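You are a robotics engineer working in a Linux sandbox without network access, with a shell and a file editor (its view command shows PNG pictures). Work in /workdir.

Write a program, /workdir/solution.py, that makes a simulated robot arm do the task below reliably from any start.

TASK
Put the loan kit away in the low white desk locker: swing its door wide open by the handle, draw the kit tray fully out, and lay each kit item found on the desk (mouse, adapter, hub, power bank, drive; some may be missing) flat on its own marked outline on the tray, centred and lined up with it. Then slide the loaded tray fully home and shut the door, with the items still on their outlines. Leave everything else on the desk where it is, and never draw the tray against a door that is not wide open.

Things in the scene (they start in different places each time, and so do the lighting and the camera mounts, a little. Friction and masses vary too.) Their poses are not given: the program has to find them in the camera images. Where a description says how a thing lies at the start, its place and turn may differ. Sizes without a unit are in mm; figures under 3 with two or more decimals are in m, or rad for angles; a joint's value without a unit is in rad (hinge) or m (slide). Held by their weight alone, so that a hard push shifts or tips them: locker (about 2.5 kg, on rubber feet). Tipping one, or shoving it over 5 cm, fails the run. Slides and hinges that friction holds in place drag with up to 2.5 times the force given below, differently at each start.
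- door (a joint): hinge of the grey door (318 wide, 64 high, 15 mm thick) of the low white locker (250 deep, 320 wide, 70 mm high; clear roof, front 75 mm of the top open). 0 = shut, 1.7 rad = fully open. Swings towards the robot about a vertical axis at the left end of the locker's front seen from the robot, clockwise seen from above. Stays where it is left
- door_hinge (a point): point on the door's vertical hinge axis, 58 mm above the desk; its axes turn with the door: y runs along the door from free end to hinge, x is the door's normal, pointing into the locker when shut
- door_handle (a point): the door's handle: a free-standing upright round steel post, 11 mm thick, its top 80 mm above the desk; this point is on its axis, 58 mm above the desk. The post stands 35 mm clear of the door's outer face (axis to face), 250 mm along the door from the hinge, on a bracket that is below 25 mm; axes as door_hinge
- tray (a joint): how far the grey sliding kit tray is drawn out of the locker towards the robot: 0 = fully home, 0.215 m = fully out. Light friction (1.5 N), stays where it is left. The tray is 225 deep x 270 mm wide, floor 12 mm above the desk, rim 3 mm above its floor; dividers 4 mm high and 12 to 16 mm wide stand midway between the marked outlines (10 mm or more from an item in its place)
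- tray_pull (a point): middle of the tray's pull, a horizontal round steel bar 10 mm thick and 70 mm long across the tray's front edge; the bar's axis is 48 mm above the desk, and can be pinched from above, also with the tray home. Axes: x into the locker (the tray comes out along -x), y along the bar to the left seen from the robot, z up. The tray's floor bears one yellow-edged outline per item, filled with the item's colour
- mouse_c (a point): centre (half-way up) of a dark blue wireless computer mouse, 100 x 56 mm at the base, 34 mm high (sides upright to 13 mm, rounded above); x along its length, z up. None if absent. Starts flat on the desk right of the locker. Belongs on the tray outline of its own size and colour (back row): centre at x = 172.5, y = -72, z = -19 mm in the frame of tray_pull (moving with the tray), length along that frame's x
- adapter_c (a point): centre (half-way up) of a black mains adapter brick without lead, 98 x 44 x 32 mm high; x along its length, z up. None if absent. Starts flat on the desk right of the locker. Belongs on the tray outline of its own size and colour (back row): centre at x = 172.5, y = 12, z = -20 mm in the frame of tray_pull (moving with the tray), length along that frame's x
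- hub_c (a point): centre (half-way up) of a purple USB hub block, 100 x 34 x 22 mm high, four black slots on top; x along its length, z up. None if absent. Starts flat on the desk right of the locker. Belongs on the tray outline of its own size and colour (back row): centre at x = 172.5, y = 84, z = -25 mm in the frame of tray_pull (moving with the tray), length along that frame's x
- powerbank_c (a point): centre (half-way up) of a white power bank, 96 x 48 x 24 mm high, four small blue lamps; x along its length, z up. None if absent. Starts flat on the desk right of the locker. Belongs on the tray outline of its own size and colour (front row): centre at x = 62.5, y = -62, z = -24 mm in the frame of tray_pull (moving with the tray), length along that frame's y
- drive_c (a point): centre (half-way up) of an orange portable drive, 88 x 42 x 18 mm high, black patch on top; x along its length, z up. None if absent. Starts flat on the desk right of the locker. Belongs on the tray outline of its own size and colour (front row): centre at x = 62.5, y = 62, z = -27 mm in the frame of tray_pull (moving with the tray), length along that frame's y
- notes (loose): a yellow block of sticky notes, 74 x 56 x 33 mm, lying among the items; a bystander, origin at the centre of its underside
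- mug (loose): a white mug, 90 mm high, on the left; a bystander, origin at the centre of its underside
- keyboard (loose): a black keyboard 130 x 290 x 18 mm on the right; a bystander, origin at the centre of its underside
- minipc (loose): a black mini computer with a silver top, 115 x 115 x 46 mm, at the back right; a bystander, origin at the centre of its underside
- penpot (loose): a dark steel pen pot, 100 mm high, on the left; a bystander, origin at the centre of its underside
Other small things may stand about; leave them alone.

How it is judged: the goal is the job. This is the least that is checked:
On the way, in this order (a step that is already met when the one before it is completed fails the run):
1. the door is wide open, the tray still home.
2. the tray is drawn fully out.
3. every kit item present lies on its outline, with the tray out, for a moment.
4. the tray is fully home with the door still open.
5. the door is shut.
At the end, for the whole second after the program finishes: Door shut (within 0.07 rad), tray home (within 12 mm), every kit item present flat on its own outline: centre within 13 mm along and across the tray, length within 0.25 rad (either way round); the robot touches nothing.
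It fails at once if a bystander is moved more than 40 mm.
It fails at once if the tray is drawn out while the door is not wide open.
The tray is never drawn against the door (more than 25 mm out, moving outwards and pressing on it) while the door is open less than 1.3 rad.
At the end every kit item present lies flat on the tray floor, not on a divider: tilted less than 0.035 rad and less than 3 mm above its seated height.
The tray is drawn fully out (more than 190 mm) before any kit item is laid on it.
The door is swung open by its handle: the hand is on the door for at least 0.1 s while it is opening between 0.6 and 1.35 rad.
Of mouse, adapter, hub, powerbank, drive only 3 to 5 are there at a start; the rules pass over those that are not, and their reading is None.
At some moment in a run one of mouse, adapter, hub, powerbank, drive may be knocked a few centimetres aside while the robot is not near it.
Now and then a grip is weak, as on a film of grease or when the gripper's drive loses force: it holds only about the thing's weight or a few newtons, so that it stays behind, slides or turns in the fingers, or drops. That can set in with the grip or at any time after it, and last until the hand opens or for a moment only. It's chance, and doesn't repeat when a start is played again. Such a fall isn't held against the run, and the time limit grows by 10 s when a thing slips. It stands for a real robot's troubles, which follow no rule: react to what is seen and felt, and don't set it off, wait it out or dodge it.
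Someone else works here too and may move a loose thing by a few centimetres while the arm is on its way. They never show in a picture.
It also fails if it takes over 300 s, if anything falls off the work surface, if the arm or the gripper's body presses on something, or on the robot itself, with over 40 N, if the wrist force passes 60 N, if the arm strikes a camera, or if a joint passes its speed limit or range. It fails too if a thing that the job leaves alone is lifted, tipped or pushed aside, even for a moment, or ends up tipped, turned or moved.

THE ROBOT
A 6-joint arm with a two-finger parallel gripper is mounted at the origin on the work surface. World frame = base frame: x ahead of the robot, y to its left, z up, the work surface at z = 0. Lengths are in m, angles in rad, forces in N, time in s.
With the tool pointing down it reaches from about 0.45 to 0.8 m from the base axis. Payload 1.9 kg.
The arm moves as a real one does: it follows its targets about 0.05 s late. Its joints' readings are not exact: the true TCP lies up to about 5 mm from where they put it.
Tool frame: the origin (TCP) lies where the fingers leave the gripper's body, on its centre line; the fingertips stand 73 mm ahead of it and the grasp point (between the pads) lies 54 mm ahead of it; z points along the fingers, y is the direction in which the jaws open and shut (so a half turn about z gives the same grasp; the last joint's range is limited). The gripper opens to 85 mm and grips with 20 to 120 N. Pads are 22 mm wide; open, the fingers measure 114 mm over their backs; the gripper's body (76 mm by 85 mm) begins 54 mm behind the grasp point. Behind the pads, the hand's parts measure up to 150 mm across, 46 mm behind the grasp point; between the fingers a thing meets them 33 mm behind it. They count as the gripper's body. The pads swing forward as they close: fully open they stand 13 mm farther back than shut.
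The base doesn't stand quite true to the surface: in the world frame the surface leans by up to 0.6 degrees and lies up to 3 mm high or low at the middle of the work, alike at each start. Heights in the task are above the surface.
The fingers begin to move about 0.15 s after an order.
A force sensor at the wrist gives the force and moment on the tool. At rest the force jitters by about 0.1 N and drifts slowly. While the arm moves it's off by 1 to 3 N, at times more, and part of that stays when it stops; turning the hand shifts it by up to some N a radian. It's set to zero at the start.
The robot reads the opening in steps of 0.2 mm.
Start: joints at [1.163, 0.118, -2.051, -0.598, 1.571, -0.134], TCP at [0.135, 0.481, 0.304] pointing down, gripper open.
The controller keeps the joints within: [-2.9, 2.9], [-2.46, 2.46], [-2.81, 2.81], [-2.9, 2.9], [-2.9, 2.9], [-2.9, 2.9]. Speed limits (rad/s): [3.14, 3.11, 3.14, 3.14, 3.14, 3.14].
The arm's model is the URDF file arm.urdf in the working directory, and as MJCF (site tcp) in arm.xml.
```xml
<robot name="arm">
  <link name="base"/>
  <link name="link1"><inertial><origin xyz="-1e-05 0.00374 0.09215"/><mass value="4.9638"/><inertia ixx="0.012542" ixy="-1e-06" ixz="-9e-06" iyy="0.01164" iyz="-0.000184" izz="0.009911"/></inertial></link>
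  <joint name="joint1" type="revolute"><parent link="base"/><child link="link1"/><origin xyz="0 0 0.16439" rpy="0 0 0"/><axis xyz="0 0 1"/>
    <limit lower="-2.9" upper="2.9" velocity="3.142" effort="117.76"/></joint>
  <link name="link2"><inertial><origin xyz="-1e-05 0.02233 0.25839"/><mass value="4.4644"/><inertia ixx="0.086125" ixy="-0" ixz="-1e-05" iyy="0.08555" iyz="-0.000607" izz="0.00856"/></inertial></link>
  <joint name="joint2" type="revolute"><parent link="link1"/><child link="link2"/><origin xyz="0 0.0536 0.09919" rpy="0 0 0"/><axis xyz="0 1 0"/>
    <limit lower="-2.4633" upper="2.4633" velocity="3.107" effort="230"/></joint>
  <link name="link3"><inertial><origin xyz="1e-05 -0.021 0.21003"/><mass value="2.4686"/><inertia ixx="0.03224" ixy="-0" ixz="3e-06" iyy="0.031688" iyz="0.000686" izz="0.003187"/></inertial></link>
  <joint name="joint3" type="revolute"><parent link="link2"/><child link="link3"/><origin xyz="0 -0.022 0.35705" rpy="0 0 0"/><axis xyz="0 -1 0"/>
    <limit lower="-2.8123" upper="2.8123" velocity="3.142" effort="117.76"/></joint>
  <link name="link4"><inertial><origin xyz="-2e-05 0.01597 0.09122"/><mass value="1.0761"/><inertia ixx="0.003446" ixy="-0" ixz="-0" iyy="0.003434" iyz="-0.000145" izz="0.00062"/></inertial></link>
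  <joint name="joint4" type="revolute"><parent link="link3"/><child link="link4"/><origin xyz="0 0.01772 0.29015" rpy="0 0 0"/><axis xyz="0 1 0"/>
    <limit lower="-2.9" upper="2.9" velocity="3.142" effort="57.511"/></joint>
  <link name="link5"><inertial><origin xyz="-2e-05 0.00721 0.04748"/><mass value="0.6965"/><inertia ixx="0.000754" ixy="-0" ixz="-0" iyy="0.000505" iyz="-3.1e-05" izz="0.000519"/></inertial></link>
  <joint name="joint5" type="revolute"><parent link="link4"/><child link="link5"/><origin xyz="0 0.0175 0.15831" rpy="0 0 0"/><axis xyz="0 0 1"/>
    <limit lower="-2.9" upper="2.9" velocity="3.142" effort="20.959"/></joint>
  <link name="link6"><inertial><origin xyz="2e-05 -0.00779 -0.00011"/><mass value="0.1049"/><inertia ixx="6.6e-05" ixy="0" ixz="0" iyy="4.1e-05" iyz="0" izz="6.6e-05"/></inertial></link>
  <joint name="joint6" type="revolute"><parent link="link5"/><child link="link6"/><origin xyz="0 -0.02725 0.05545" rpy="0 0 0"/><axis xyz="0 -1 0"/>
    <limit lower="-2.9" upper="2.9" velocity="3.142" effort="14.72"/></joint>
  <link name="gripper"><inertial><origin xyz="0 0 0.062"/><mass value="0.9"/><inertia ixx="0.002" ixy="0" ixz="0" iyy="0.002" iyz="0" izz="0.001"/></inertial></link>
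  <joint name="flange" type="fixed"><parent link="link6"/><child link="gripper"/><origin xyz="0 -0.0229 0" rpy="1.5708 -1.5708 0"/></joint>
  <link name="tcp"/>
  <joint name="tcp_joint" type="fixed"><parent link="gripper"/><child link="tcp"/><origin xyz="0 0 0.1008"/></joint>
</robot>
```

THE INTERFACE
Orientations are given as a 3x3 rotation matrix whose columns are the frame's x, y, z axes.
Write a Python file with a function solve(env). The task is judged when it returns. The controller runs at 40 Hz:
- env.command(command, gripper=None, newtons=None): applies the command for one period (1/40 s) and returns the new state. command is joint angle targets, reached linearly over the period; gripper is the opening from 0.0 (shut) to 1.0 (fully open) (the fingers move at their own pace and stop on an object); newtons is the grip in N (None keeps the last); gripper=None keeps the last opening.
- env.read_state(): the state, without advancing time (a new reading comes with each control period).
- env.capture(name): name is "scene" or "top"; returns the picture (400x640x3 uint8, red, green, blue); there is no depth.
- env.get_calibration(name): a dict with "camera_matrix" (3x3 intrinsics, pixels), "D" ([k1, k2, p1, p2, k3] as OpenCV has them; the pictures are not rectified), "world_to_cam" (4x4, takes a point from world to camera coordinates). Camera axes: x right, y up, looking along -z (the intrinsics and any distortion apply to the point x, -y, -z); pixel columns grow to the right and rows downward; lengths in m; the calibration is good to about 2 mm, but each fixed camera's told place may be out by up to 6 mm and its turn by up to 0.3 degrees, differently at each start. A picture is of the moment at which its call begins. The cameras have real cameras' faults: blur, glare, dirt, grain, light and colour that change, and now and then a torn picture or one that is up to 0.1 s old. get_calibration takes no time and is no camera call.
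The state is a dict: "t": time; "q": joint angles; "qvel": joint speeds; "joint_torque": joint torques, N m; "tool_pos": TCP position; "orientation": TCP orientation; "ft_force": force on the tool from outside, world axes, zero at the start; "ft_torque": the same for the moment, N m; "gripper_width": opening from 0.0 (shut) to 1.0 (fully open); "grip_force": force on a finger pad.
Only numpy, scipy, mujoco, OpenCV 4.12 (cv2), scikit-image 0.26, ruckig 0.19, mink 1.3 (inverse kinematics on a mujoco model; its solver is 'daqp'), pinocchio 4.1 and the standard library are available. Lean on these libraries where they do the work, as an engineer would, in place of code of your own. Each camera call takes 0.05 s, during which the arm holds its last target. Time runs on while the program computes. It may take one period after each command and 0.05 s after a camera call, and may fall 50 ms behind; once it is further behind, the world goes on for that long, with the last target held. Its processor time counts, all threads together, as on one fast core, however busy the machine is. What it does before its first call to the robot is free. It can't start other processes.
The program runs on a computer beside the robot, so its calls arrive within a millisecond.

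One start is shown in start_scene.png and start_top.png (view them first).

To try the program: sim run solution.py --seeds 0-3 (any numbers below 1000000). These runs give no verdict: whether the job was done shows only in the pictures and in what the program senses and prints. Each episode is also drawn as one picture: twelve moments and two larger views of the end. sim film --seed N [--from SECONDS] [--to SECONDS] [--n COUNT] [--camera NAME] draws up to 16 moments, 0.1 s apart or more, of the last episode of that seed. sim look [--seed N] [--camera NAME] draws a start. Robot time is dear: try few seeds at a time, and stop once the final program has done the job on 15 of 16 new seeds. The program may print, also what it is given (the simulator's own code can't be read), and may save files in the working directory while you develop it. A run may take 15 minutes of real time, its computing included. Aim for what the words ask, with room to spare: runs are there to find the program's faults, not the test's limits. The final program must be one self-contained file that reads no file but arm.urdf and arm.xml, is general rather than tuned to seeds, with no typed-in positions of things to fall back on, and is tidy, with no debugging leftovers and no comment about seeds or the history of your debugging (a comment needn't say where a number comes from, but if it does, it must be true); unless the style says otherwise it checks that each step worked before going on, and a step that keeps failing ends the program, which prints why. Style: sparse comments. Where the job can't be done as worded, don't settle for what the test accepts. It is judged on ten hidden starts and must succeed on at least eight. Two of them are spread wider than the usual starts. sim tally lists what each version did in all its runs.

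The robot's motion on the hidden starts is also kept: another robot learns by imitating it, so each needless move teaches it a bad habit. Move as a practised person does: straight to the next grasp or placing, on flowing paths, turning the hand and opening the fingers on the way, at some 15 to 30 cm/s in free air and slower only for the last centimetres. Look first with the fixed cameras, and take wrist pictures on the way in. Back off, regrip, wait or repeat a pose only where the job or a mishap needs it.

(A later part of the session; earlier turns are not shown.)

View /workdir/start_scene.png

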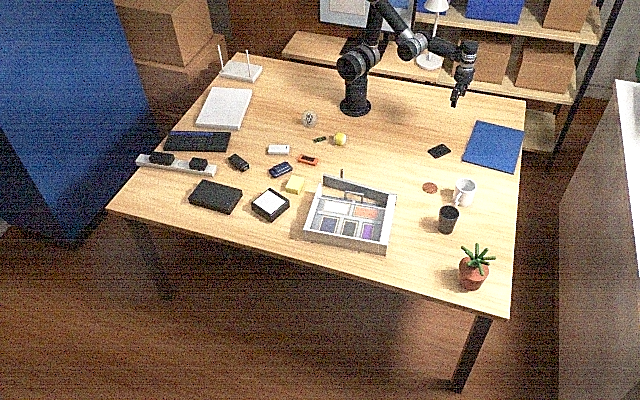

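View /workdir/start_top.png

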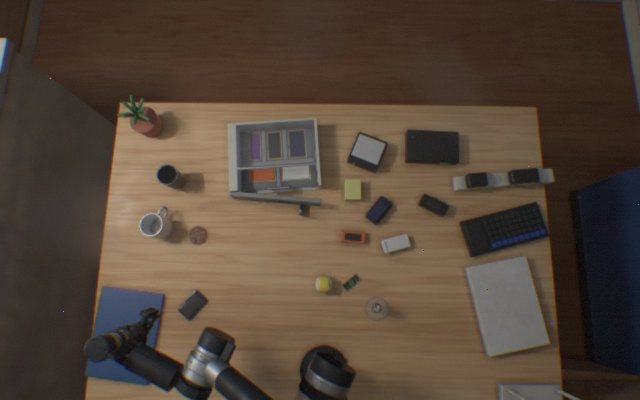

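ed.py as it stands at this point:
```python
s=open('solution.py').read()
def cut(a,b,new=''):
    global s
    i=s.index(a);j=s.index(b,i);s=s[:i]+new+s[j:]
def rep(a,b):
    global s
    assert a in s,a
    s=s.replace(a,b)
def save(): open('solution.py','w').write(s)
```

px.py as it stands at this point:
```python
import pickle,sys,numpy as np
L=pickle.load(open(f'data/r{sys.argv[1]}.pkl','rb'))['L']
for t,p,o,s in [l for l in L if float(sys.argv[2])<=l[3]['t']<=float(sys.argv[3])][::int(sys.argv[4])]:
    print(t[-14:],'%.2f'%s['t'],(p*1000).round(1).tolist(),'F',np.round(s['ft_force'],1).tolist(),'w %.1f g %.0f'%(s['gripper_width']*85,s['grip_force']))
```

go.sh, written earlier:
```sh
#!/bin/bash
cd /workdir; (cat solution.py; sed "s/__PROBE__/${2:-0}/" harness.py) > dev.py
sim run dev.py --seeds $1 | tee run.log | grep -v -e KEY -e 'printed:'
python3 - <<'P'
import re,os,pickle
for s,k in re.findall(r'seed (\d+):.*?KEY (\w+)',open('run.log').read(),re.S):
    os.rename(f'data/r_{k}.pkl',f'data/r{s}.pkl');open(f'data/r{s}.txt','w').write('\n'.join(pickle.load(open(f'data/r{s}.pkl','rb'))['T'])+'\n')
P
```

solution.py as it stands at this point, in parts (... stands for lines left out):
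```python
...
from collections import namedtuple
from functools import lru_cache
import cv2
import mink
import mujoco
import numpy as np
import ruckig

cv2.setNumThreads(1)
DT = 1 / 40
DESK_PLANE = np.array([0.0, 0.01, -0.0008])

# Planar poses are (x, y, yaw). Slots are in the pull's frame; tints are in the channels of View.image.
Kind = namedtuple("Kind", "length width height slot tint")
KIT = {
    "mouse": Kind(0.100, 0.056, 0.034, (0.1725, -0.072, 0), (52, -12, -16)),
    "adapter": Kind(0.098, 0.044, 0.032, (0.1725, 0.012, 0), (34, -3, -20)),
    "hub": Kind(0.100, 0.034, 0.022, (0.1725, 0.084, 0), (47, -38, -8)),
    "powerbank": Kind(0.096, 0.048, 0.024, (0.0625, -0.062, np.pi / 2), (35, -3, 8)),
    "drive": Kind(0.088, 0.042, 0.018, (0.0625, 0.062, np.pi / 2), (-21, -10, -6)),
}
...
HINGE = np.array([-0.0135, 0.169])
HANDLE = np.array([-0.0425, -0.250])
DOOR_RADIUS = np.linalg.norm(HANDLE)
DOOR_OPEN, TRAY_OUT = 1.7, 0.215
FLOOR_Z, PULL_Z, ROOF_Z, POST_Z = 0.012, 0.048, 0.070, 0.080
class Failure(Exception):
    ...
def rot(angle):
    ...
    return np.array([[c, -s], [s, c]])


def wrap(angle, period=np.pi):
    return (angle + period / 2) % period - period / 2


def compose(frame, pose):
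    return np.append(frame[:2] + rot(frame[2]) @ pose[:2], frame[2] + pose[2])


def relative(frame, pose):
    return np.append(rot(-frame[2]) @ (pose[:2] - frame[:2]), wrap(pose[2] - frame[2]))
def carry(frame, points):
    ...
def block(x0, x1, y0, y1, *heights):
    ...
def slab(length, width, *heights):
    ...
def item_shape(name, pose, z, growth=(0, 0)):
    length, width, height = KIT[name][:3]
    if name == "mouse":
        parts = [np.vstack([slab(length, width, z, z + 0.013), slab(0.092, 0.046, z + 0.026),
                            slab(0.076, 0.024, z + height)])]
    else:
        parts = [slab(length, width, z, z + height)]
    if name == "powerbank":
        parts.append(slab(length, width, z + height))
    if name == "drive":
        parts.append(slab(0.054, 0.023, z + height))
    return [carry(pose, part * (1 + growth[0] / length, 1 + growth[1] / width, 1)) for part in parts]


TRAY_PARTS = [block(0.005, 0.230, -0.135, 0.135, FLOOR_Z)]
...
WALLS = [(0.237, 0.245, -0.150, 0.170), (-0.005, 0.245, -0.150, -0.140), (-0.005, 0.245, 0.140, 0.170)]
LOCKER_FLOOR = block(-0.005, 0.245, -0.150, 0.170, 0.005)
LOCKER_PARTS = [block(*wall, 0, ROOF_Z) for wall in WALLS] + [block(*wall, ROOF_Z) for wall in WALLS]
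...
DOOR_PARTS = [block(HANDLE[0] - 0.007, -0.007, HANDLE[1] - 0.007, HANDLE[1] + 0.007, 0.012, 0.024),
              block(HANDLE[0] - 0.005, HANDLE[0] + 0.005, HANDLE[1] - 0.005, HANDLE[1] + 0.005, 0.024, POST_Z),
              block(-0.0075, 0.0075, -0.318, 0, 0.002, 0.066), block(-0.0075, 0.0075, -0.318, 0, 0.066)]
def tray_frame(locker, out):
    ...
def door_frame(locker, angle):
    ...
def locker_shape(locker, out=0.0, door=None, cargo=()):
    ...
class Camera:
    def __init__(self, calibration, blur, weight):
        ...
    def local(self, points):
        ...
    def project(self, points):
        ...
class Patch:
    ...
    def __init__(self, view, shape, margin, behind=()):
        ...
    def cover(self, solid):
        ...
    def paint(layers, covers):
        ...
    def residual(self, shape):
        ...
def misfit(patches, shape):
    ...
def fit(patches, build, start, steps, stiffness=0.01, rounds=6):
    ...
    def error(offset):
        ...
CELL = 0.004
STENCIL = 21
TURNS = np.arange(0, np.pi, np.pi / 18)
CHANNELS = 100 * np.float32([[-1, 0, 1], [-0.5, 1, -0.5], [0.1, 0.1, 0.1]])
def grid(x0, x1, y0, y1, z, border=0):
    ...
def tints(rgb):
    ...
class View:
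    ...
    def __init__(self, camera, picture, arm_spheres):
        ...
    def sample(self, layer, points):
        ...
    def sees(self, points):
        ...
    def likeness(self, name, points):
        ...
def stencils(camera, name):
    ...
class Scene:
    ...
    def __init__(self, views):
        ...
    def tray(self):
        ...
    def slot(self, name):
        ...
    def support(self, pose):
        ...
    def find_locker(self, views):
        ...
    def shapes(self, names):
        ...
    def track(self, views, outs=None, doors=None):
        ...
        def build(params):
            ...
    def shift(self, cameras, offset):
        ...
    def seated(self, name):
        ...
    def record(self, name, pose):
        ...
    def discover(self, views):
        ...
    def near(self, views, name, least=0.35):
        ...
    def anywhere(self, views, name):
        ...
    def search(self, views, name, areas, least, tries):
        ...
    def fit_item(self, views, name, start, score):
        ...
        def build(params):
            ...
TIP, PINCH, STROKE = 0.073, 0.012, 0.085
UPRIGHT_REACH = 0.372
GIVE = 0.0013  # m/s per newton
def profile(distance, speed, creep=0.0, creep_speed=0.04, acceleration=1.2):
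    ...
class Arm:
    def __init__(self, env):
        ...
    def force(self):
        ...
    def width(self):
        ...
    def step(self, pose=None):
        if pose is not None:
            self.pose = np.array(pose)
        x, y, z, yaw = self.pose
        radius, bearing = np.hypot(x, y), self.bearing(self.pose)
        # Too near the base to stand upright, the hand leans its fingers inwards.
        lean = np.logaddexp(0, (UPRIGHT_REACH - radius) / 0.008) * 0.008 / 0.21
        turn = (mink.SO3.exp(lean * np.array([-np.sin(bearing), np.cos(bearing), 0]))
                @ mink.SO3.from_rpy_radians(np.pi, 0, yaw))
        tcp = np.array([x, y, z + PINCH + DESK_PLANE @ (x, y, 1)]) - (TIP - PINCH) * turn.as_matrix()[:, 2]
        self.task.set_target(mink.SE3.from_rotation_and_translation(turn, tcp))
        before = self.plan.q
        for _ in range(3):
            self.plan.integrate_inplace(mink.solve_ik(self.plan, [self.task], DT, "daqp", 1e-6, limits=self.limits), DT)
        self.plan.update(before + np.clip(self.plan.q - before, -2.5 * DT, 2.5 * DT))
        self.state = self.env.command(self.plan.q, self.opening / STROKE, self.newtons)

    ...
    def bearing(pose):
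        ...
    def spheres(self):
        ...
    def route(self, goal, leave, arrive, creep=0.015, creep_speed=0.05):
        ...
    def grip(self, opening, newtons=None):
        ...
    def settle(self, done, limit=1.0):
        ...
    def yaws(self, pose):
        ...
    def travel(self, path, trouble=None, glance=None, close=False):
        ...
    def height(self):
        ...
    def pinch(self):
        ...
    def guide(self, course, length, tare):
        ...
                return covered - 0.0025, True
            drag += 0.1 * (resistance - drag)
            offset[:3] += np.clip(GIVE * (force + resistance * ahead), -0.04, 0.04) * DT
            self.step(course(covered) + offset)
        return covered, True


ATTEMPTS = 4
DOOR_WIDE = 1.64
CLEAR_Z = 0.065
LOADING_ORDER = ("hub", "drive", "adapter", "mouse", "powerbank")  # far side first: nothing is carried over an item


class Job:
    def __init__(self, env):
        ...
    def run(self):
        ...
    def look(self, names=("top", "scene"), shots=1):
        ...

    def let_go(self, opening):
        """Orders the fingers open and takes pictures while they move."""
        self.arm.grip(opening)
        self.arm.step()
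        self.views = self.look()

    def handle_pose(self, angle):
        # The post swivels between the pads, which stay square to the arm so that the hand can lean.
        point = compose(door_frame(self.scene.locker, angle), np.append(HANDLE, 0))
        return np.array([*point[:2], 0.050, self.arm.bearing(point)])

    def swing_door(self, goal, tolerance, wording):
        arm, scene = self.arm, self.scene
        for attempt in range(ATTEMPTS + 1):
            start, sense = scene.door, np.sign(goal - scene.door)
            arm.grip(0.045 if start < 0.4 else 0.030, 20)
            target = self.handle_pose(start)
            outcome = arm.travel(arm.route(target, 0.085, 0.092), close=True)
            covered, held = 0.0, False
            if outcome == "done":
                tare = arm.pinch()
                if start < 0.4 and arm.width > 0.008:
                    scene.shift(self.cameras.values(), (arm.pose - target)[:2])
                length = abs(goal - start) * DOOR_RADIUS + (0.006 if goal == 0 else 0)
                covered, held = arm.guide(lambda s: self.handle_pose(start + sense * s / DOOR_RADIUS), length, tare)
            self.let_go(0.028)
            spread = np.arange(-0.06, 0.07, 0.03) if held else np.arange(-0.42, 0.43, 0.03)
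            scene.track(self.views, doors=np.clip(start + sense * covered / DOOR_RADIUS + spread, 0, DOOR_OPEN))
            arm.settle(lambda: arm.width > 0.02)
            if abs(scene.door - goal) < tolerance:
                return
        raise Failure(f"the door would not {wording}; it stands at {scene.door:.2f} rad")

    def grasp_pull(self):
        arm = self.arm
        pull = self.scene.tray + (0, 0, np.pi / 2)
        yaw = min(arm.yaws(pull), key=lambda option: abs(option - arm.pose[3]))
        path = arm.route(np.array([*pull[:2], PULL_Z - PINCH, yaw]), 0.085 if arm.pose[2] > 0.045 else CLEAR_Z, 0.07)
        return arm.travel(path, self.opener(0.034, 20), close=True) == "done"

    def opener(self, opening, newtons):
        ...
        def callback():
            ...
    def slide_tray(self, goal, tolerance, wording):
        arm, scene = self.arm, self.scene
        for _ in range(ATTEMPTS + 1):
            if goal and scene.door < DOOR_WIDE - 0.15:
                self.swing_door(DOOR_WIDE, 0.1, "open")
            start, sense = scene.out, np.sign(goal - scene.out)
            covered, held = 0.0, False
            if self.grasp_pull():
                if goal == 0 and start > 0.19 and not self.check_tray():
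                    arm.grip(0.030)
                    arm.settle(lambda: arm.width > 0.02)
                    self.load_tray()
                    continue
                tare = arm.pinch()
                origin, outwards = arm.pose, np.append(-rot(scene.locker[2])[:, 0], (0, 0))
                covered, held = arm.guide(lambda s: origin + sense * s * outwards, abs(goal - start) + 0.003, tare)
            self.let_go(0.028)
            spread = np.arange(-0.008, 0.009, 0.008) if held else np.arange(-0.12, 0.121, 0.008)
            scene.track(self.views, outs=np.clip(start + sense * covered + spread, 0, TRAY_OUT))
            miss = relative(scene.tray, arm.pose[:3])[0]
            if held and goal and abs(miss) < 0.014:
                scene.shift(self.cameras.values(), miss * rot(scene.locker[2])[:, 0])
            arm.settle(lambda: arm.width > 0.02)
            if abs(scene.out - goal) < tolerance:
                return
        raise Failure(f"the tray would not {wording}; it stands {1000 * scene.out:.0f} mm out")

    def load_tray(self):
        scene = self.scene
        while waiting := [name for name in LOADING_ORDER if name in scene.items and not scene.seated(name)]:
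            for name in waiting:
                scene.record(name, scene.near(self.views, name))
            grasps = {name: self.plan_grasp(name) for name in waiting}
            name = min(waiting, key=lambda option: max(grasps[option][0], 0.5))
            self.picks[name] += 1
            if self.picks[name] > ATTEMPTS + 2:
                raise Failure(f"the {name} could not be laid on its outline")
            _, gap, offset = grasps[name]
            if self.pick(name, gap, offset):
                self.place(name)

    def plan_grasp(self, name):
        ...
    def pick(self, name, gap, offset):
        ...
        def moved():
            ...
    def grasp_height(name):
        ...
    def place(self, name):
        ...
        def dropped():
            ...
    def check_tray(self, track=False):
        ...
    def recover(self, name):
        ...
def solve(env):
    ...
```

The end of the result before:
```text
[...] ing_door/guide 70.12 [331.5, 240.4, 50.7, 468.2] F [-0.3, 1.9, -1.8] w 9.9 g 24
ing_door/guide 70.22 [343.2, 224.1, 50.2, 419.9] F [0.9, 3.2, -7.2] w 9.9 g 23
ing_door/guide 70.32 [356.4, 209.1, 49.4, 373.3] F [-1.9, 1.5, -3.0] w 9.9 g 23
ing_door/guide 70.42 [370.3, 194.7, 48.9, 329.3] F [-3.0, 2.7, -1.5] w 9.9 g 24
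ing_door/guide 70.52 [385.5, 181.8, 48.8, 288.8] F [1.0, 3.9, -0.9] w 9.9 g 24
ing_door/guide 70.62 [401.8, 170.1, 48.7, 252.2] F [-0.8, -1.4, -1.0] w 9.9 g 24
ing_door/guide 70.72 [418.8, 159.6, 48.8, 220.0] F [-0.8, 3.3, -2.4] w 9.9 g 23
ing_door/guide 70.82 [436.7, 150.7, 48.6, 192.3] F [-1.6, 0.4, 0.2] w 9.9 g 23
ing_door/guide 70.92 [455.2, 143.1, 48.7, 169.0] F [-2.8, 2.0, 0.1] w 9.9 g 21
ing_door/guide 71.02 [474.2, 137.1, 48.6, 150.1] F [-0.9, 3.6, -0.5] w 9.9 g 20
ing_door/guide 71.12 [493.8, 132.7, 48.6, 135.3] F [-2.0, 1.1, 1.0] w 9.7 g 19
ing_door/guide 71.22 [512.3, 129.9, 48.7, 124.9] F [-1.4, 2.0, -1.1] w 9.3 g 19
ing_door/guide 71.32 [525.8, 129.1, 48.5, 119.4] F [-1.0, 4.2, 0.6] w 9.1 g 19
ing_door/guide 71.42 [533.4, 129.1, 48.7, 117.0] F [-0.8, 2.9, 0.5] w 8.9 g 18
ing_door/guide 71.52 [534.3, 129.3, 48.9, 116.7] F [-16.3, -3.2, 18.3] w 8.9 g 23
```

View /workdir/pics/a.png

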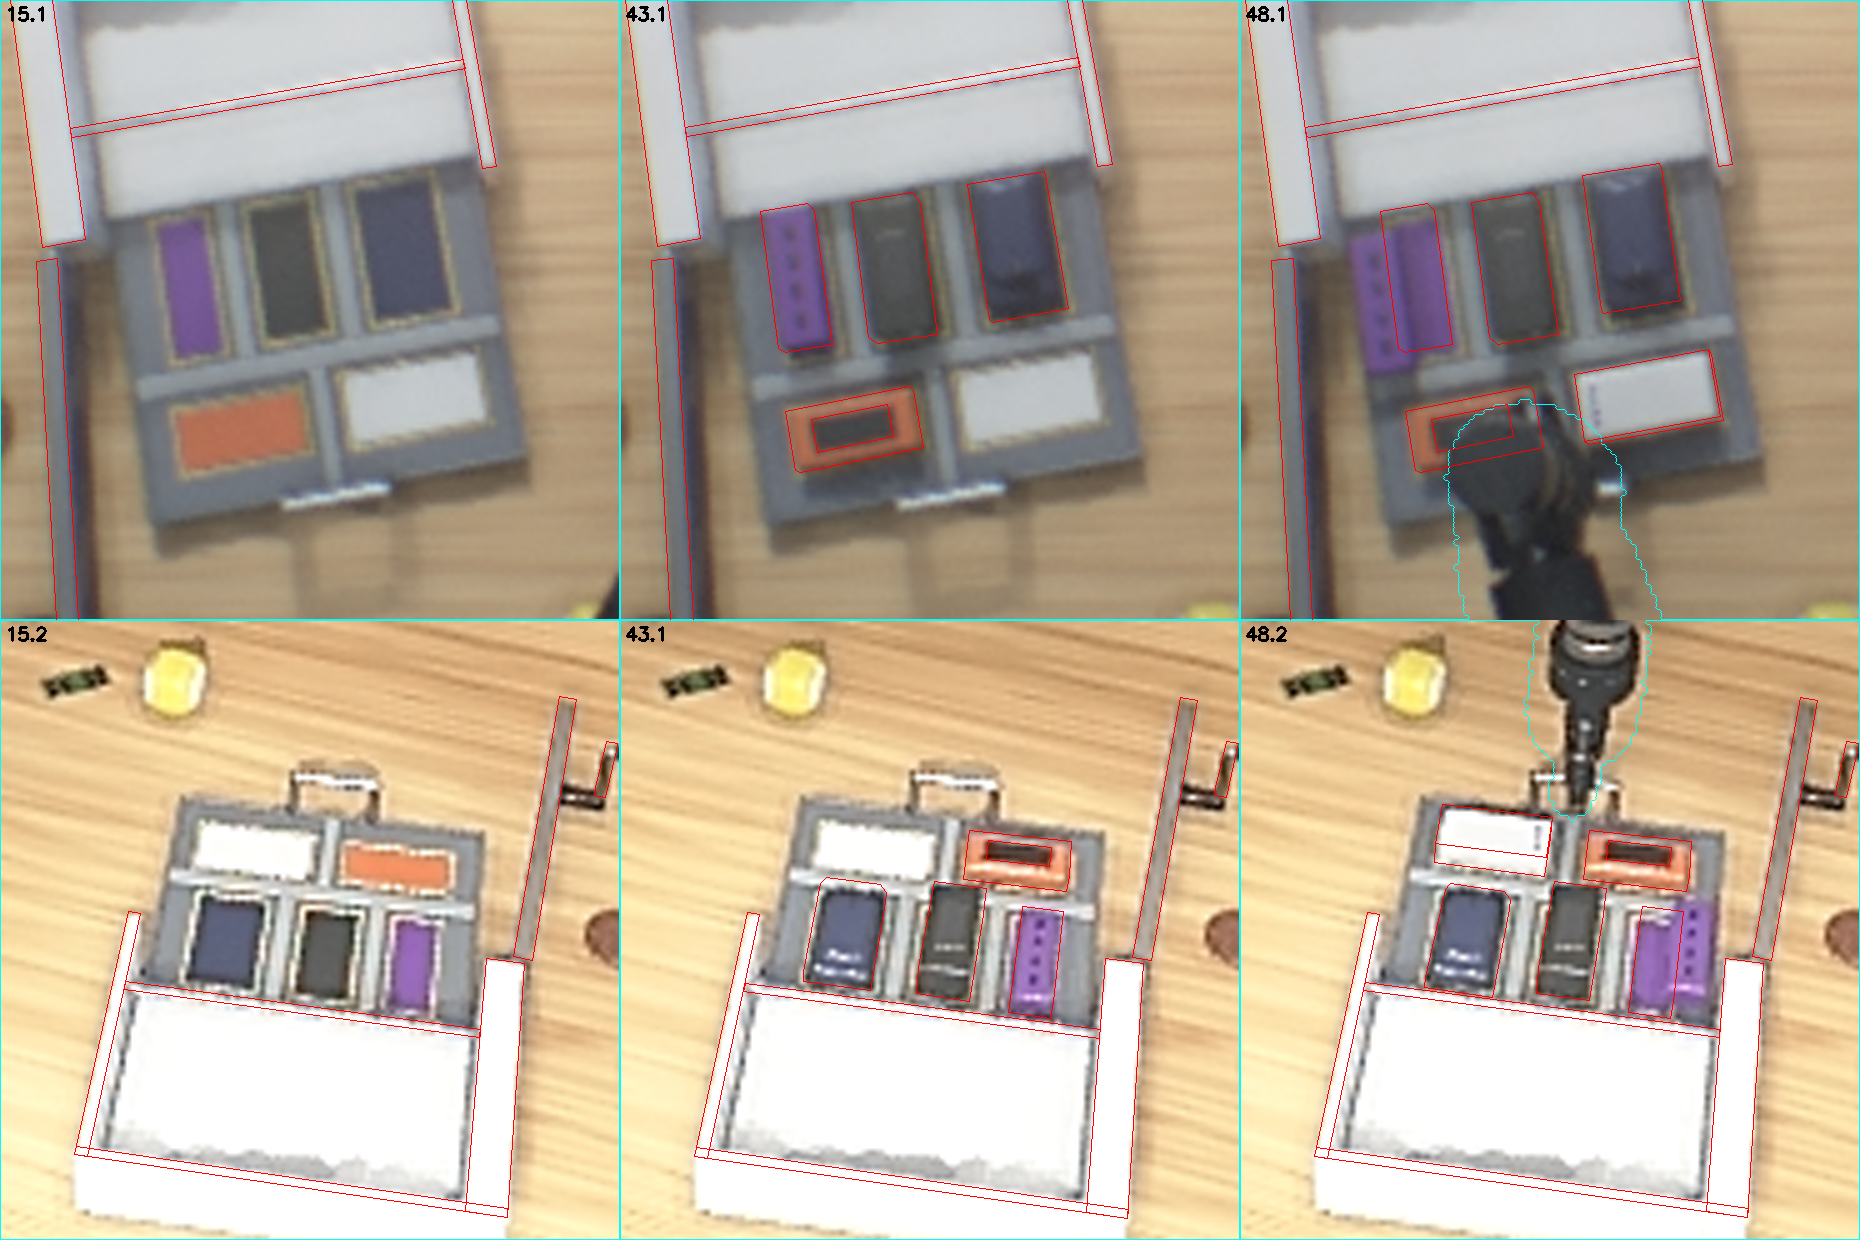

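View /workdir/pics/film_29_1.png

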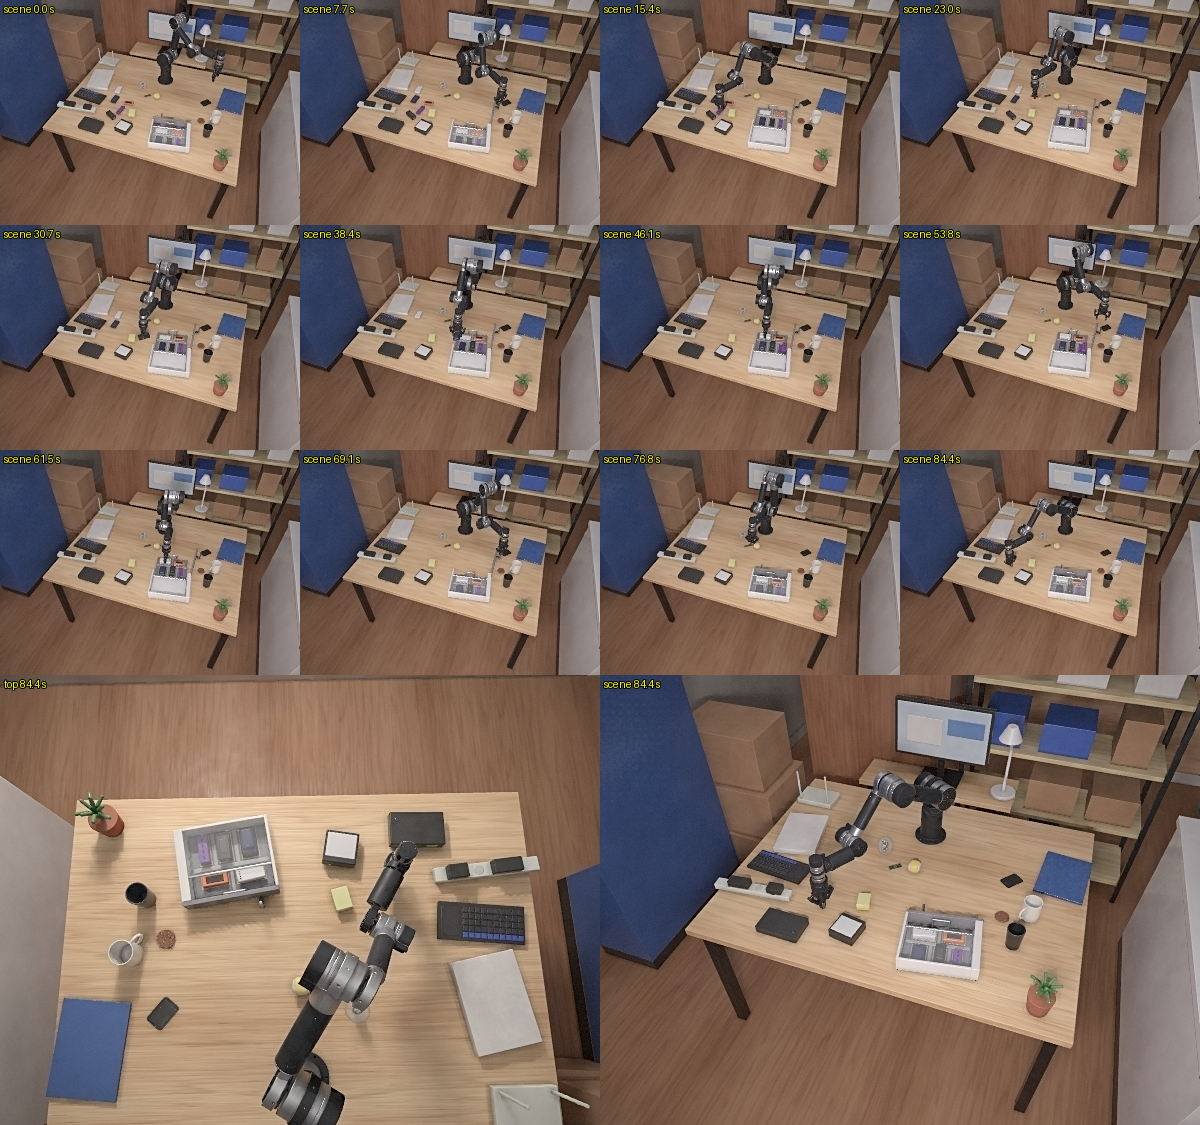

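```bash
cd /workdir; python3 - <<'E'
from ed import *
rep("[0.0, 0.01, -0.0008]","[0.0025, 0.007, -0.0023]")
rep('''    if name == "powerbank":
        parts''','''    if name in ("powerbank", "drive"):
        parts''')
cut("    def handle_pose(","    def grasp_pull",'''    def handle_pose(self, angle, shutting):
        """The post swivels between the pads, which stay square to the arm so that the hand can lean.

        Towards the end of a swing the hand turns with the door, or the post would be wedged out along the pads."""
        *point, door_yaw = compose(door_frame(self.scene.locker, angle), np.append(HANDLE, 0))
        swivel = self.arm.bearing(point) - door_yaw
        swivel += shutting * ramp(0.45 - swivel, 0.05) - ramp(swivel - 2.3, 0.05)
        return np.array([*point, 0.050, door_yaw + swivel])

    def swing_door(self, goal, tolerance, wording):
        arm, scene, shutting = self.arm, self.scene, goal == 0
        for _ in range(ATTEMPTS):
            start, sense = max(scene.door, 0), np.sign(goal - scene.door)

            def course(distance):
                return self.handle_pose(start + sense * distance / DOOR_RADIUS, shutting)

            covered, held = 0.0, False
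            opener = self.opener(0.045 if start < 0.4 and not shutting else 0.030, 20)
            if arm.travel(arm.route(course(0), 0.085, 0.092), opener, close=True) == "done":
                tare = arm.pinch()
                if start < 0.4 and not shutting and arm.width > 0.008:
                    scene.track(self.look())
                    start = scene.door
                    self.align(course(0))
                covered, held = arm.guide(course, abs(goal - start) * DOOR_RADIUS + 0.004 * shutting, tare)
            self.let_go(0.028)
            spread = np.arange(-0.06, 0.07, 0.03) if held else np.arange(-0.42, 0.43, 0.03)
            scene.track(self.views, doors=np.clip(start + sense * covered / DOOR_RADIUS + spread, 0, DOOR_OPEN))
            arm.settle(lambda: arm.width > 0.02)
            if abs(scene.door - goal) < tolerance:
                return
        raise Failure(f"the door would not {wording}; it stands at {scene.door:.2f} rad")

    def align(self, seen):
        """Corrects the cameras along the jaws, which hold centred the thing that is seen at `seen`."""
        jaw = rot(self.arm.pose[3])[:, 1]
        miss = (self.arm.pose[:2] - seen[:2]) @ jaw
        if abs(miss) < 0.016:
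            self.scene.shift(self.cameras.values(), miss * jaw)

''')
cut("            miss = relative(scene.tray","            arm.settle",'''            if held and goal:
                self.align(scene.tray)
''')
rep("start, sense = scene.out, np.sign(goal - scene.out)","start, sense = np.clip(scene.out, 0, TRAY_OUT), np.sign(goal - scene.out)")
rep("range(ATTEMPTS + 1)","range(ATTEMPTS)");rep("ATTEMPTS + 2","ATTEMPTS");rep("ATTEMPTS = 4","ATTEMPTS = 5")
rep("def compose(",'''def ramp(value, rounding):
    return rounding * np.logaddexp(0, value / rounding)


def compose(''')
rep("np.logaddexp(0, (UPRIGHT_REACH - radius) / 0.008) * 0.008 / 0.21","ramp(UPRIGHT_REACH - radius, 0.008) / 0.21")
rep("< 0.0085","< 0.013")
save()
E
./go.sh 5-7 1; grep -h -e PROBE -e shift -e guide -e 'place travel' -e 'door track' -e 'slide_tray track' -e pinch data/r[567].txt
```

```text
seed 5: ran (53.12 s, 1.77 s of it while the program computed)
  peaks (forces smoothed over 0.04 s; joint_speed as a share of its limit): {'wrist_N': 37.96, 'joint_speed': 0.58}
    Put away: mouse, adapter, drive
seed 6: stopped at 32.36 s: the force at the wrist passed 60 N (32.36 s, 1.38 s of it while the program computed)
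  peaks (forces smoothed over 0.04 s; joint_speed as a share of its limit): {'wrist_N': 64.26, 'joint_speed': 0.59}; upsets: ['adapter knocked at 21.8 s']
seed 7: ran (57.79 s, 1.74 s of it while the program computed)
  peaks (forces smoothed over 0.04 s; joint_speed as a share of its limit): {'wrist_N': 38.62, 'joint_speed': 0.59}; upsets: ['hub knocked at 36.6 s']
    Put away: adapter, hub, powerbank
seed 5 drawn, picture: /workdir/pics/film_32_5.png
seed 6 drawn, picture: /workdir/pics/film_32_6.png
seed 7 drawn, picture: /workdir/pics/film_32_7.png
3 run
4.56 /swing_door pinch w 10.1
4.74 /swing_door track [613, 91, 101] out -1.1 door 0.012
4.74 /swing_door shift [0.5 4.8]
6.84 /swing_door guide 375.3/412.7 False off [-11, -10, 0, -12]
7.18 /swing_door track [612, 95, 104] out -2.9 door 1.466
8.46 /swing_door pinch w 10.1
9.53 /swing_door guide 44.1/44.1 True off [0, 0, 0, 0]
9.73 /swing_door track [612, 95, 102] out -3.3 door 1.635
12.33 /slide_tray pinch w 8.9
14.21 /slide_tray guide 214.9/218.0 True off [0, 0, -2, 0]
14.43 /slide_tray track [611, 96, 94] out 210.6 door 1.628
14.43 /slide_tray shift [-0.6 -0.1]
20.74 /place travel contact [458, 144, 18, -1477] dz 2.0 w 41.0
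26.37 /place travel contact [572, 104, 18, 98] dz 2.0 w 43.7
31.61 /place travel contact [580, 21, 15, 96] dz 2.3 w 55.1
34.22 /slide_tray pinch w 8.9
36.17 /slide_tray guide 213.3/213.3 True off [0, 2, -1, 0]
36.38 /slide_tray track [611, 95, 103] out -3.3 door 1.640
39.01 /swing_door pinch w 10.1
41.83 /swing_door guide 415.0/419.8 True off [-2, -3, -1, 0]
42.06 /swing_door track [611, 96, 97] out -2.4 door -0.006
45.43 PROBE [486, 144] -0.2
48.93 PROBE [419, -220] -3.0
51.76 PROBE [587, -251] -2.8
Traceback (most recent call last):
  File "<stdin>", line 3, in <module>
FileNotFoundError: [Errno 2] No such file or directory: 'data/r_1f3c447a.pkl' -> 'data/r6.pkl'
```

```bash
cd /workdir; cat run.log | cut -c1-150; ls -la data/r*; sim film --seed 6 --from 29 --to 32.4 --n 9; python3 px.py 5 3.8 7 2
```

```text
seed 5: ran (53.12 s, 1.77 s of it while the program computed)
  peaks (forces smoothed over 0.04 s; joint_speed as a share of its limit): {'wrist_N': 37.96, 'joint_speed': 0.58}
  printed:
    Put away: mouse, adapter, drive
    KEY 1f77d174
seed 6: stopped at 32.36 s: the force at the wrist passed 60 N (32.36 s, 1.38 s of it while the program computed)
  peaks (forces smoothed over 0.04 s; joint_speed as a share of its limit): {'wrist_N': 64.26, 'joint_speed': 0.59}; upsets: ['adapter knocked at 21.8
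  printed:
    KEY 1f3c447a
seed 7: ran (57.79 s, 1.74 s of it while the program computed)
  peaks (forces smoothed over 0.04 s; joint_speed as a share of its limit): {'wrist_N': 38.62, 'joint_speed': 0.59}; upsets: ['hub knocked at 36.6 s']
  printed:
    Put away: adapter, hub, powerbank
    KEY 7c120160
seed 5 drawn, picture: /workdir/pics/film_32_5.png
seed 6 drawn, picture: /workdir/pics/film_32_6.png
seed 7 drawn, picture: /workdir/pics/film_32_7.png
3 run
-rw-r--r-- 1 agent agent 63665391 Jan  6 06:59 data/r1.pkl
-rw-r--r-- 1 agent agent     8501 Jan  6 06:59 data/r1.txt
-rw-r--r-- 1 agent agent 54559409 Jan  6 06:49 data/r3.pkl
-rw-r--r-- 1 agent agent     5111 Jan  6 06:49 data/r3.txt
-rw-r--r-- 1 agent agent 32849983 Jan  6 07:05 data/r5.pkl
-rw-r--r-- 1 agent agent     3589 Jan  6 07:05 data/r5.txt
-rw-r--r-- 1 agent agent 44526628 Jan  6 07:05 data/r_7c120160.pkl
picture: /workdir/pics/part_1_6.png
ng_door/travel 3.81 [559.0, 8.1, 55.6, -105.7] F [0.8, -0.4, -0.2] w 44.9 g 0
ng_door/travel 3.86 [559.0, 8.1, 53.1, -105.7] F [1.4, -0.6, -0.3] w 44.9 g 0
ng_door/travel 3.91 [559.0, 8.1, 50.9, -105.7] F [0.7, 0.0, -0.8] w 44.9 g 0
ng_door/travel 3.96 [559.0, 8.1, 50.0, -105.7] F [0.9, -0.3, -0.3] w 44.9 g 0
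ng_door/travel 4.01 [559.0, 8.1, 50.0, -105.7] F [1.2, -0.3, -0.8] w 44.9 g 0
ing_door/pinch 4.06 [559.0, 8.1, 50.0, -105.7] F [0.7, -0.3, 0.3] w 44.9 g 0
ing_door/pinch 4.11 [559.0, 8.1, 50.0, -105.7] F [0.7, -0.3, 0.1] w 39.1 g 0
ing_door/pinch 4.16 [559.0, 8.1, 50.0, -105.7] F [0.7, -0.4, -0.1] w 31.9 g 0
ing_door/pinch 4.21 [559.0, 8.1, 50.0, -105.7] F [0.8, -0.4, 0.1] w 24.4 g 0
ing_door/pinch 4.26 [559.0, 8.1, 50.0, -105.7] F [1.9, 13.4, 1.9] w 17.0 g 5
ing_door/pinch 4.31 [559.1, 8.8, 50.0, -105.7] F [-0.3, -2.1, 3.2] w 10.1 g 25
ing_door/pinch 4.36 [559.1, 8.8, 50.0, -105.7] F [1.2, 3.4, 2.7] w 10.1 g 24
ing_door/pinch 4.41 [559.1, 9.0, 50.0, -105.7] F [1.1, 3.2, 2.5] w 10.1 g 24
ing_door/pinch 4.46 [559.1, 9.3, 50.0, -105.7] F [1.3, 3.8, 2.4] w 10.1 g 24
ing_door/pinch 4.51 [559.1, 9.5, 50.0, -105.7] F [1.0, 2.8, 2.5] w 10.1 g 24
ing_door/pinch 4.56 [559.2, 9.7, 50.0, -105.7] F [1.1, 1.5, 2.5] w 10.1 g 24
ing_door/guide 4.79 [559.1, 9.8, 50.2, -105.7] F [1.0, -0.9, 2.6] w 10.1 g 24
ing_door/guide 4.84 [558.7, 9.8, 50.3, -105.7] F [0.9, -1.1, 2.8] w 10.1 g 24
ing_door/guide 4.89 [557.2, 9.8, 50.5, -105.8] F [1.4, -0.9, -1.3] w 10.1 g 24
ing_door/guide 4.94 [554.2, 10.1, 50.4, -105.8] F [1.3, -1.6, 0.1] w 10.1 g 24
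ing_door/guide 4.99 [549.8, 10.5, 50.4, -105.8] F [1.2, -2.5, -2.2] w 10.1 g 23
ing_door/guide 5.04 [543.8, 11.1, 50.2, -105.5] F [3.0, -1.1, -1.3] w 10.1 g 24
ing_door/guide 5.09 [536.4, 12.3, 50.2, -104.7] F [2.9, 0.9, -0.9] w 10.1 g 24
ing_door/guide 5.14 [527.6, 14.1, 50.1, -103.3] F [4.1, -1.8, 0.1] w 10.1 g 24
ing_door/guide 5.19 [518.0, 16.2, 50.2, -100.9] F [3.6, -3.0, -0.6] w 10.1 g 24
ing_door/guide 5.24 [508.4, 18.6, 50.1, -97.7] F [1.4, -2.2, -0.2] w 10.1 g 24
ing_door/guide 5.29 [498.8, 21.6, 50.1, -93.5] F [1.5, -2.0, -0.9] w 10.1 g 24
ing_door/guide 5.34 [489.4, 24.8, 50.1, -88.4] F [0.3, -0.9, -1.1] w 10.1 g 24
ing_door/guide 5.39 [480.0, 28.5, 50.0, -82.3] F [2.2, -3.1, -2.6] w 10.1 g 24
ing_door/guide 5.44 [470.8, 32.4, 49.9, -75.2] F [0.3, -4.1, -1.4] w 10.1 g 24
ing_door/guide 5.49 [461.8, 36.7, 49.8, -66.9] F [0.3, -4.1, 0.5] w 10.1 g 24
ing_door/guide 5.54 [452.9, 41.3, 49.9, -57.6] F [0.3, -5.2, 0.8] w 10.1 g 24
ing_door/guide 5.59 [444.2, 46.2, 50.0, -47.1] F [1.8, -4.0, 0.1] w 10.1 g 24
ing_door/guide 5.64 [435.7, 51.5, 50.0, -35.5] F [-2.0, -5.5, 0.7] w 10.1 g 24
ing_door/guide 5.69 [427.3, 57.0, 50.0, -22.6] F [-1.1, -7.6, 1.1] w 10.1 g 24
ing_door/guide 5.74 [419.2, 62.8, 50.1, -8.5] F [-2.1, -3.6, 1.8] w 10.1 g 24
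ing_door/guide 5.79 [411.3, 69.0, 50.2, 6.8] F [-2.4, -6.0, 3.7] w 10.1 g 24
ing_door/guide 5.84 [403.6, 75.4, 50.5, 23.4] F [-3.7, -5.6, 4.0] w 10.1 g 24
ing_door/guide 5.89 [396.2, 82.1, 50.7, 41.2] F [-3.6, -4.7, 1.0] w 10.1 g 24
ing_door/guide 5.94 [389.0, 89.1, 50.7, 60.2] F [-4.3, -3.7, -1.5] w 10.1 g 23
ing_door/guide 5.99 [382.1, 96.4, 50.7, 80.4] F [-4.7, -6.0, 1.2] w 10.1 g 23
ing_door/guide 6.04 [375.5, 103.9, 50.7, 101.6] F [-2.2, -8.1, 0.3] w 10.1 g 23
ing_door/guide 6.09 [369.2, 111.7, 50.8, 123.9] F [-5.1, -7.1, 4.1] w 10.1 g 22
ing_door/guide 6.14 [363.1, 119.6, 51.0, 147.1] F [-6.5, -5.0, 4.7] w 10.1 g 21
ing_door/guide 6.19 [357.4, 127.8, 51.3, 171.2] F [-4.6, -6.7, 1.7] w 9.9 g 20
ing_door/guide 6.24 [351.9, 136.3, 51.3, 196.0] F [-2.9, -3.2, -7.9] w 9.9 g 19
ing_door/guide 6.29 [347.1, 145.0, 50.8, 221.3] F [-5.0, -2.4, -6.5] w 9.7 g 20
ing_door/guide 6.34 [342.6, 154.0, 50.3, 247.1] F [-3.8, -4.1, -6.1] w 9.5 g 19
ing_door/guide 6.39 [338.4, 163.0, 49.9, 273.2] F [-6.9, -4.6, -0.9] w 9.3 g 20
ing_door/guide 6.44 [334.3, 172.2, 49.9, 299.4] F [-4.2, -2.9, -2.4] w 9.1 g 20
ing_door/guide 6.49 [330.9, 181.6, 49.7, 325.6] F [2.6, -1.5, -5.4] w 8.5 g 18
ing_door/guide 6.54 [328.4, 191.3, 49.2, 351.6] F [4.7, 0.5, -8.9] w 8.1 g 16
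ing_door/guide 6.59 [326.1, 201.0, 48.8, 377.3] F [-2.8, -1.4, 1.9] w 7.9 g 18
ing_door/guide 6.64 [323.9, 210.8, 49.0, 402.5] F [-5.4, -1.2, 7.6] w 7.7 g 19
ing_door/guide 6.69 [321.8, 220.5, 49.4, 427.1] F [-5.5, 0.0, 1.4] w 7.2 g 18
ing_door/guide 6.74 [320.2, 230.4, 49.5, 450.9] F [-1.4, -2.6, 0.4] w 6.6 g 15
ing_door/guide 6.79 [319.2, 240.3, 49.5, 473.9] F [-9.2, -1.1, 3.2] w 5.6 g 16
ing_door/guide 6.84 [318.3, 249.7, 49.8, 494.7] F [-10.7, -2.1, 6.9] w 3.9 g 14
```

View /workdir/pics/film_32_6.png

```bash
cd /workdir; mv data/r_7c120160.pkl data/r7.pkl; python3 -c "
import pickle;print('\n'.join(pickle.load(open('data/r7.pkl','rb'))['T']))"; grep slot data/r5.txt; cat > pk.py <<'E'
import pickle,sys,numpy as np,itertools
for s in sys.argv[1:]:
    L=pickle.load(open(f'data/r{s}.pkl','rb'))['L']
    print(s,[(k,)+tuple(np.round(m,1).tolist()) for k,g in itertools.groupby(L,lambda l:l[0]) if (m:=max((np.linalg.norm(l[3]['ft_force']),l[3]['t']) for l in g))[0]>15])
E
python3 pk.py 5 7
```

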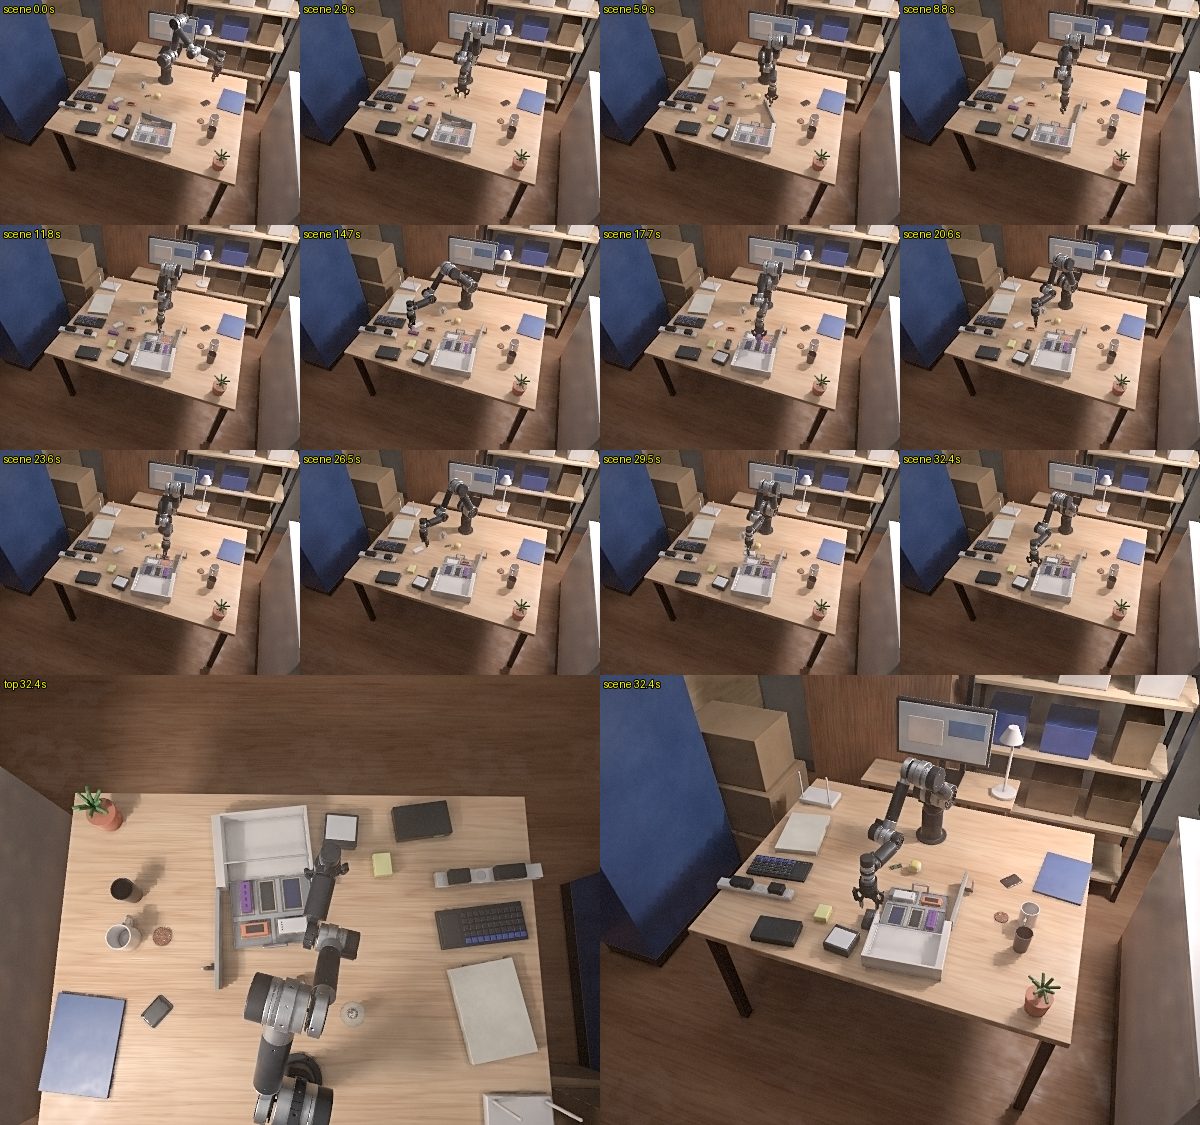

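```text
0.77  track [557, 236, 90] out -0.7 door 0.047
0.95  discover {'adapter': [445, -342, 1086], 'hub': [493, -112, 2076], 'powerbank': [425, -183, 1340]}
3.52 /swing_door travel done [497, 151, 50, 166] dz 0.0 w 44.9
3.90 /swing_door pinch w 10.1
4.06 /swing_door track [558, 234, 95] out 0.1 door 0.051
4.06 /swing_door shift [-0.3  2.1]
6.96 /swing_door guide 403.0/403.0 True off [-4, -2, 0, -1]
7.19 /swing_door track [557, 235, 100] out -1.0 door 1.655
9.44 /slide_tray travel done [558, 235, 36, 1670] dz 0.0 w 34.0
9.74 /slide_tray pinch w 8.9
11.54 /slide_tray guide 212.8/218.0 True off [0, 1, -2, 0]
11.76 /slide_tray track [555, 236, 89] out 210.8 door 1.643
11.76 /slide_tray shift [0.4 0. ]
11.78  near hub 2 [(0.92, 0.86)] [493, -110, 2077]
11.78  near adapter 2 [(0.84, 0.78)] [445, -340, 1084]
11.78  near powerbank 2 [(0.87, 0.74)] [425, -181, 1340]
11.84 /pick near hub 1 [(0.83, 0.78)] [490, -112, 2073]
13.54 /pick/travel near hub 1 [(0.79, 0.73)] [490, -112, 2056]
14.37 /pick travel done [493, -110, 7, 2077] dz 0.0 w 52.0
14.53 /pick/check_tray track [556, 236, 89] out 210.8 door 1.644
14.55  pick ('hub', 0.009, 0) True w 33.3
17.38 /place travel contact [510, 316, 18, 89] dz 2.2 w 33.3
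17.60  place ('hub',) None w 42.6
17.60  near adapter 2 [(0.84, 0.78)] [445, -340, 1085]
17.60  near powerbank 2 [(0.86, 0.73)] [425, -181, 1345]
17.65 /pick near adapter 1 [(0.55, 0.34), (0.35, 0.18)] [439, -335, 1123]
20.45 /pick/travel near adapter 1 [(0.51, 0.31), (0.32, 0.16)] [438, -339, 1110]
21.27 /pick travel done [445, -340, 7, 1085] dz 0.0 w 70.0
21.44 /pick/check_tray track [556, 236, 89] out 210.4 door 1.646
21.44 /pick/check_tray near hub 2 [(0.79, 0.54)] slot[0, 0, -6]
21.49  pick ('adapter', 0.013, 0) True w 43.5
24.79 /place travel contact [517, 244, 18, 89] dz 2.5 w 43.3
25.02  place ('adapter',) None w 52.8
25.02  near powerbank 2 [(0.85, 0.71)] [425, -181, 1342]
25.02 /pick near powerbank 1 [(0.68, 0.54)] [417, -186, 1370]
27.04 /pick/travel near powerbank 1 [(0.58, 0.44)] [418, -185, 1323]
27.87 /pick travel done [425, -181, 7, 1342] dz 0.0 w 73.9
27.97 /pick/check_tray track [556, 236, 89] out 210.2 door 1.646
28.03 /pick/check_tray near adapter 2 [(0.65, 0.35), (0.58, 0.37)] slot[-3, -82, -2]
28.38 /pick/check_tray near adapter 2 [(0.65, 0.35), (0.58, 0.37)] slot[-3, -82, 0]
28.38 /pick/check_tray near hub 2 [(0.8, 0.53)] slot[0, 0, -6]
28.41  pick ('powerbank', 0.013, 0) True w 47.2
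30.88 /place travel contact [414, 161, 18, 1660] dz 2.0 w 47.2
31.11  place ('powerbank',) None w 56.5
31.11  near adapter 2 [(0.68, 0.39), (0.49, 0.18)] slot[4, -2, -21]
31.16 /pick near adapter 1 [(0.71, 0.48), (0.54, 0.2)] slot[5, -8, -77]
32.56 /pick/travel near adapter 1 [(0.72, 0.5), (0.6, 0.2)] slot[5, -8, -62]
33.43 /pick travel done [521, 242, 19, 68] dz 0.0 w 60.0
33.60 /pick/check_tray track [555, 236, 89] out 210.4 door 1.645
33.60 /pick/check_tray near adapter 2 [(0.62, 0.36), (0.48, 0.16)] slot[-3, -82, -5]
33.90 /pick/check_tray near adapter 2 [(0.61, 0.37), (0.48, 0.14)] slot[-3, -82, -10]
33.96 /pick/check_tray near hub 2 [(0.61, 0.39)] slot[-3, -1, -8]
33.96 /pick/check_tray near powerbank 2 [(0.59, 0.13), (0.43, 0.07)] None
33.98  pick ('adapter', 0.008, 0.0) True w 43.5
35.08 /place travel done [523, 245, 16, 89] dz 0.0 w 43.5
35.31  place ('adapter',) None w 53.0
37.31 /slide_tray travel done [346, 217, 36, -1481] dz 0.0 w 34.0
37.41 /slide_tray/check_tray near adapter 2 [(0.62, 0.28), (0.53, 0.33)] None
37.46 /slide_tray/check_tray near hub 2 [(0.78, 0.62)] slot[-11, -7, -12]
37.46 /slide_tray/check_tray near powerbank 2 [(0.59, 0.33), (0.52, 0.12)] None
37.66 /slide_tray pinch w 8.9
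39.61 /slide_tray guide 213.4/213.4 True off [0, 2, -1, 0]
39.83 /slide_tray track [556, 234, 97] out -2.2 door 1.659
42.18 /swing_door travel done [275, 441, 50, 736] dz 0.0 w 30.0
42.46 /swing_door pinch w 10.1
45.33 /swing_door guide 420.6/424.6 True off [-1, -2, -1, 0]
45.55 /swing_door track [556, 236, 92] out -2.1 door -0.008
46.27  travel done [506, 147, 129, 548] dz 0.0 w 27.9
48.27 probe travel done [430, 285, 7, 92] dz 0.0 w 0.0
48.92 PROBE [430, 285] 0.6
52.12 probe travel done [425, -183, 7, 1340] dz 0.0 w 0.0
52.77 PROBE [425, -183] -2.7
55.77 probe travel done [493, -112, 7, -1065] dz 0.0 w 0.0
56.42 PROBE [493, -112] -2.0
23.79 /pick/check_tray near drive 2 [(0.79, 0.73)] slot[-2, -1, 3]
29.31 /pick/check_tray near adapter 2 [(0.76, 0.4), (0.63, 0.2)] slot[8, -7, 54]
29.36 /pick/check_tray near drive 2 [(0.79, 0.72)] slot[-3, -1, 8]
34.02 /slide_tray/check_tray near adapter 2 [(0.71, 0.37), (0.45, -0.01)] slot[8, -4, 51]
34.02 /slide_tray/check_tray near drive 2 [(0.75, 0.61)] slot[-3, -1, 7]
5 [('/place/travel', 15.6, 31.6), ('/swing_door/guide', 28.0, 41.8), ('/swing_door', 26.6, 41.9), ('probe', 19.2, 45.4), ('probe/travel', 42.5, 45.5), ('probe', 17.0, 48.9), ('probe/travel', 41.9, 49.0)]
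7 [('/pick', 21.8, 21.5), ('/place/travel', 17.8, 24.8), ('/slide_tray/pinch', 20.3, 37.5), ('/swing_door/guide', 31.8, 45.3), ('/swing_door', 29.0, 45.4), ('probe', 23.7, 48.9), ('probe/travel', 43.0, 49.0), ('probe', 15.2, 52.8), ('probe/travel', 36.7, 52.8)]
```

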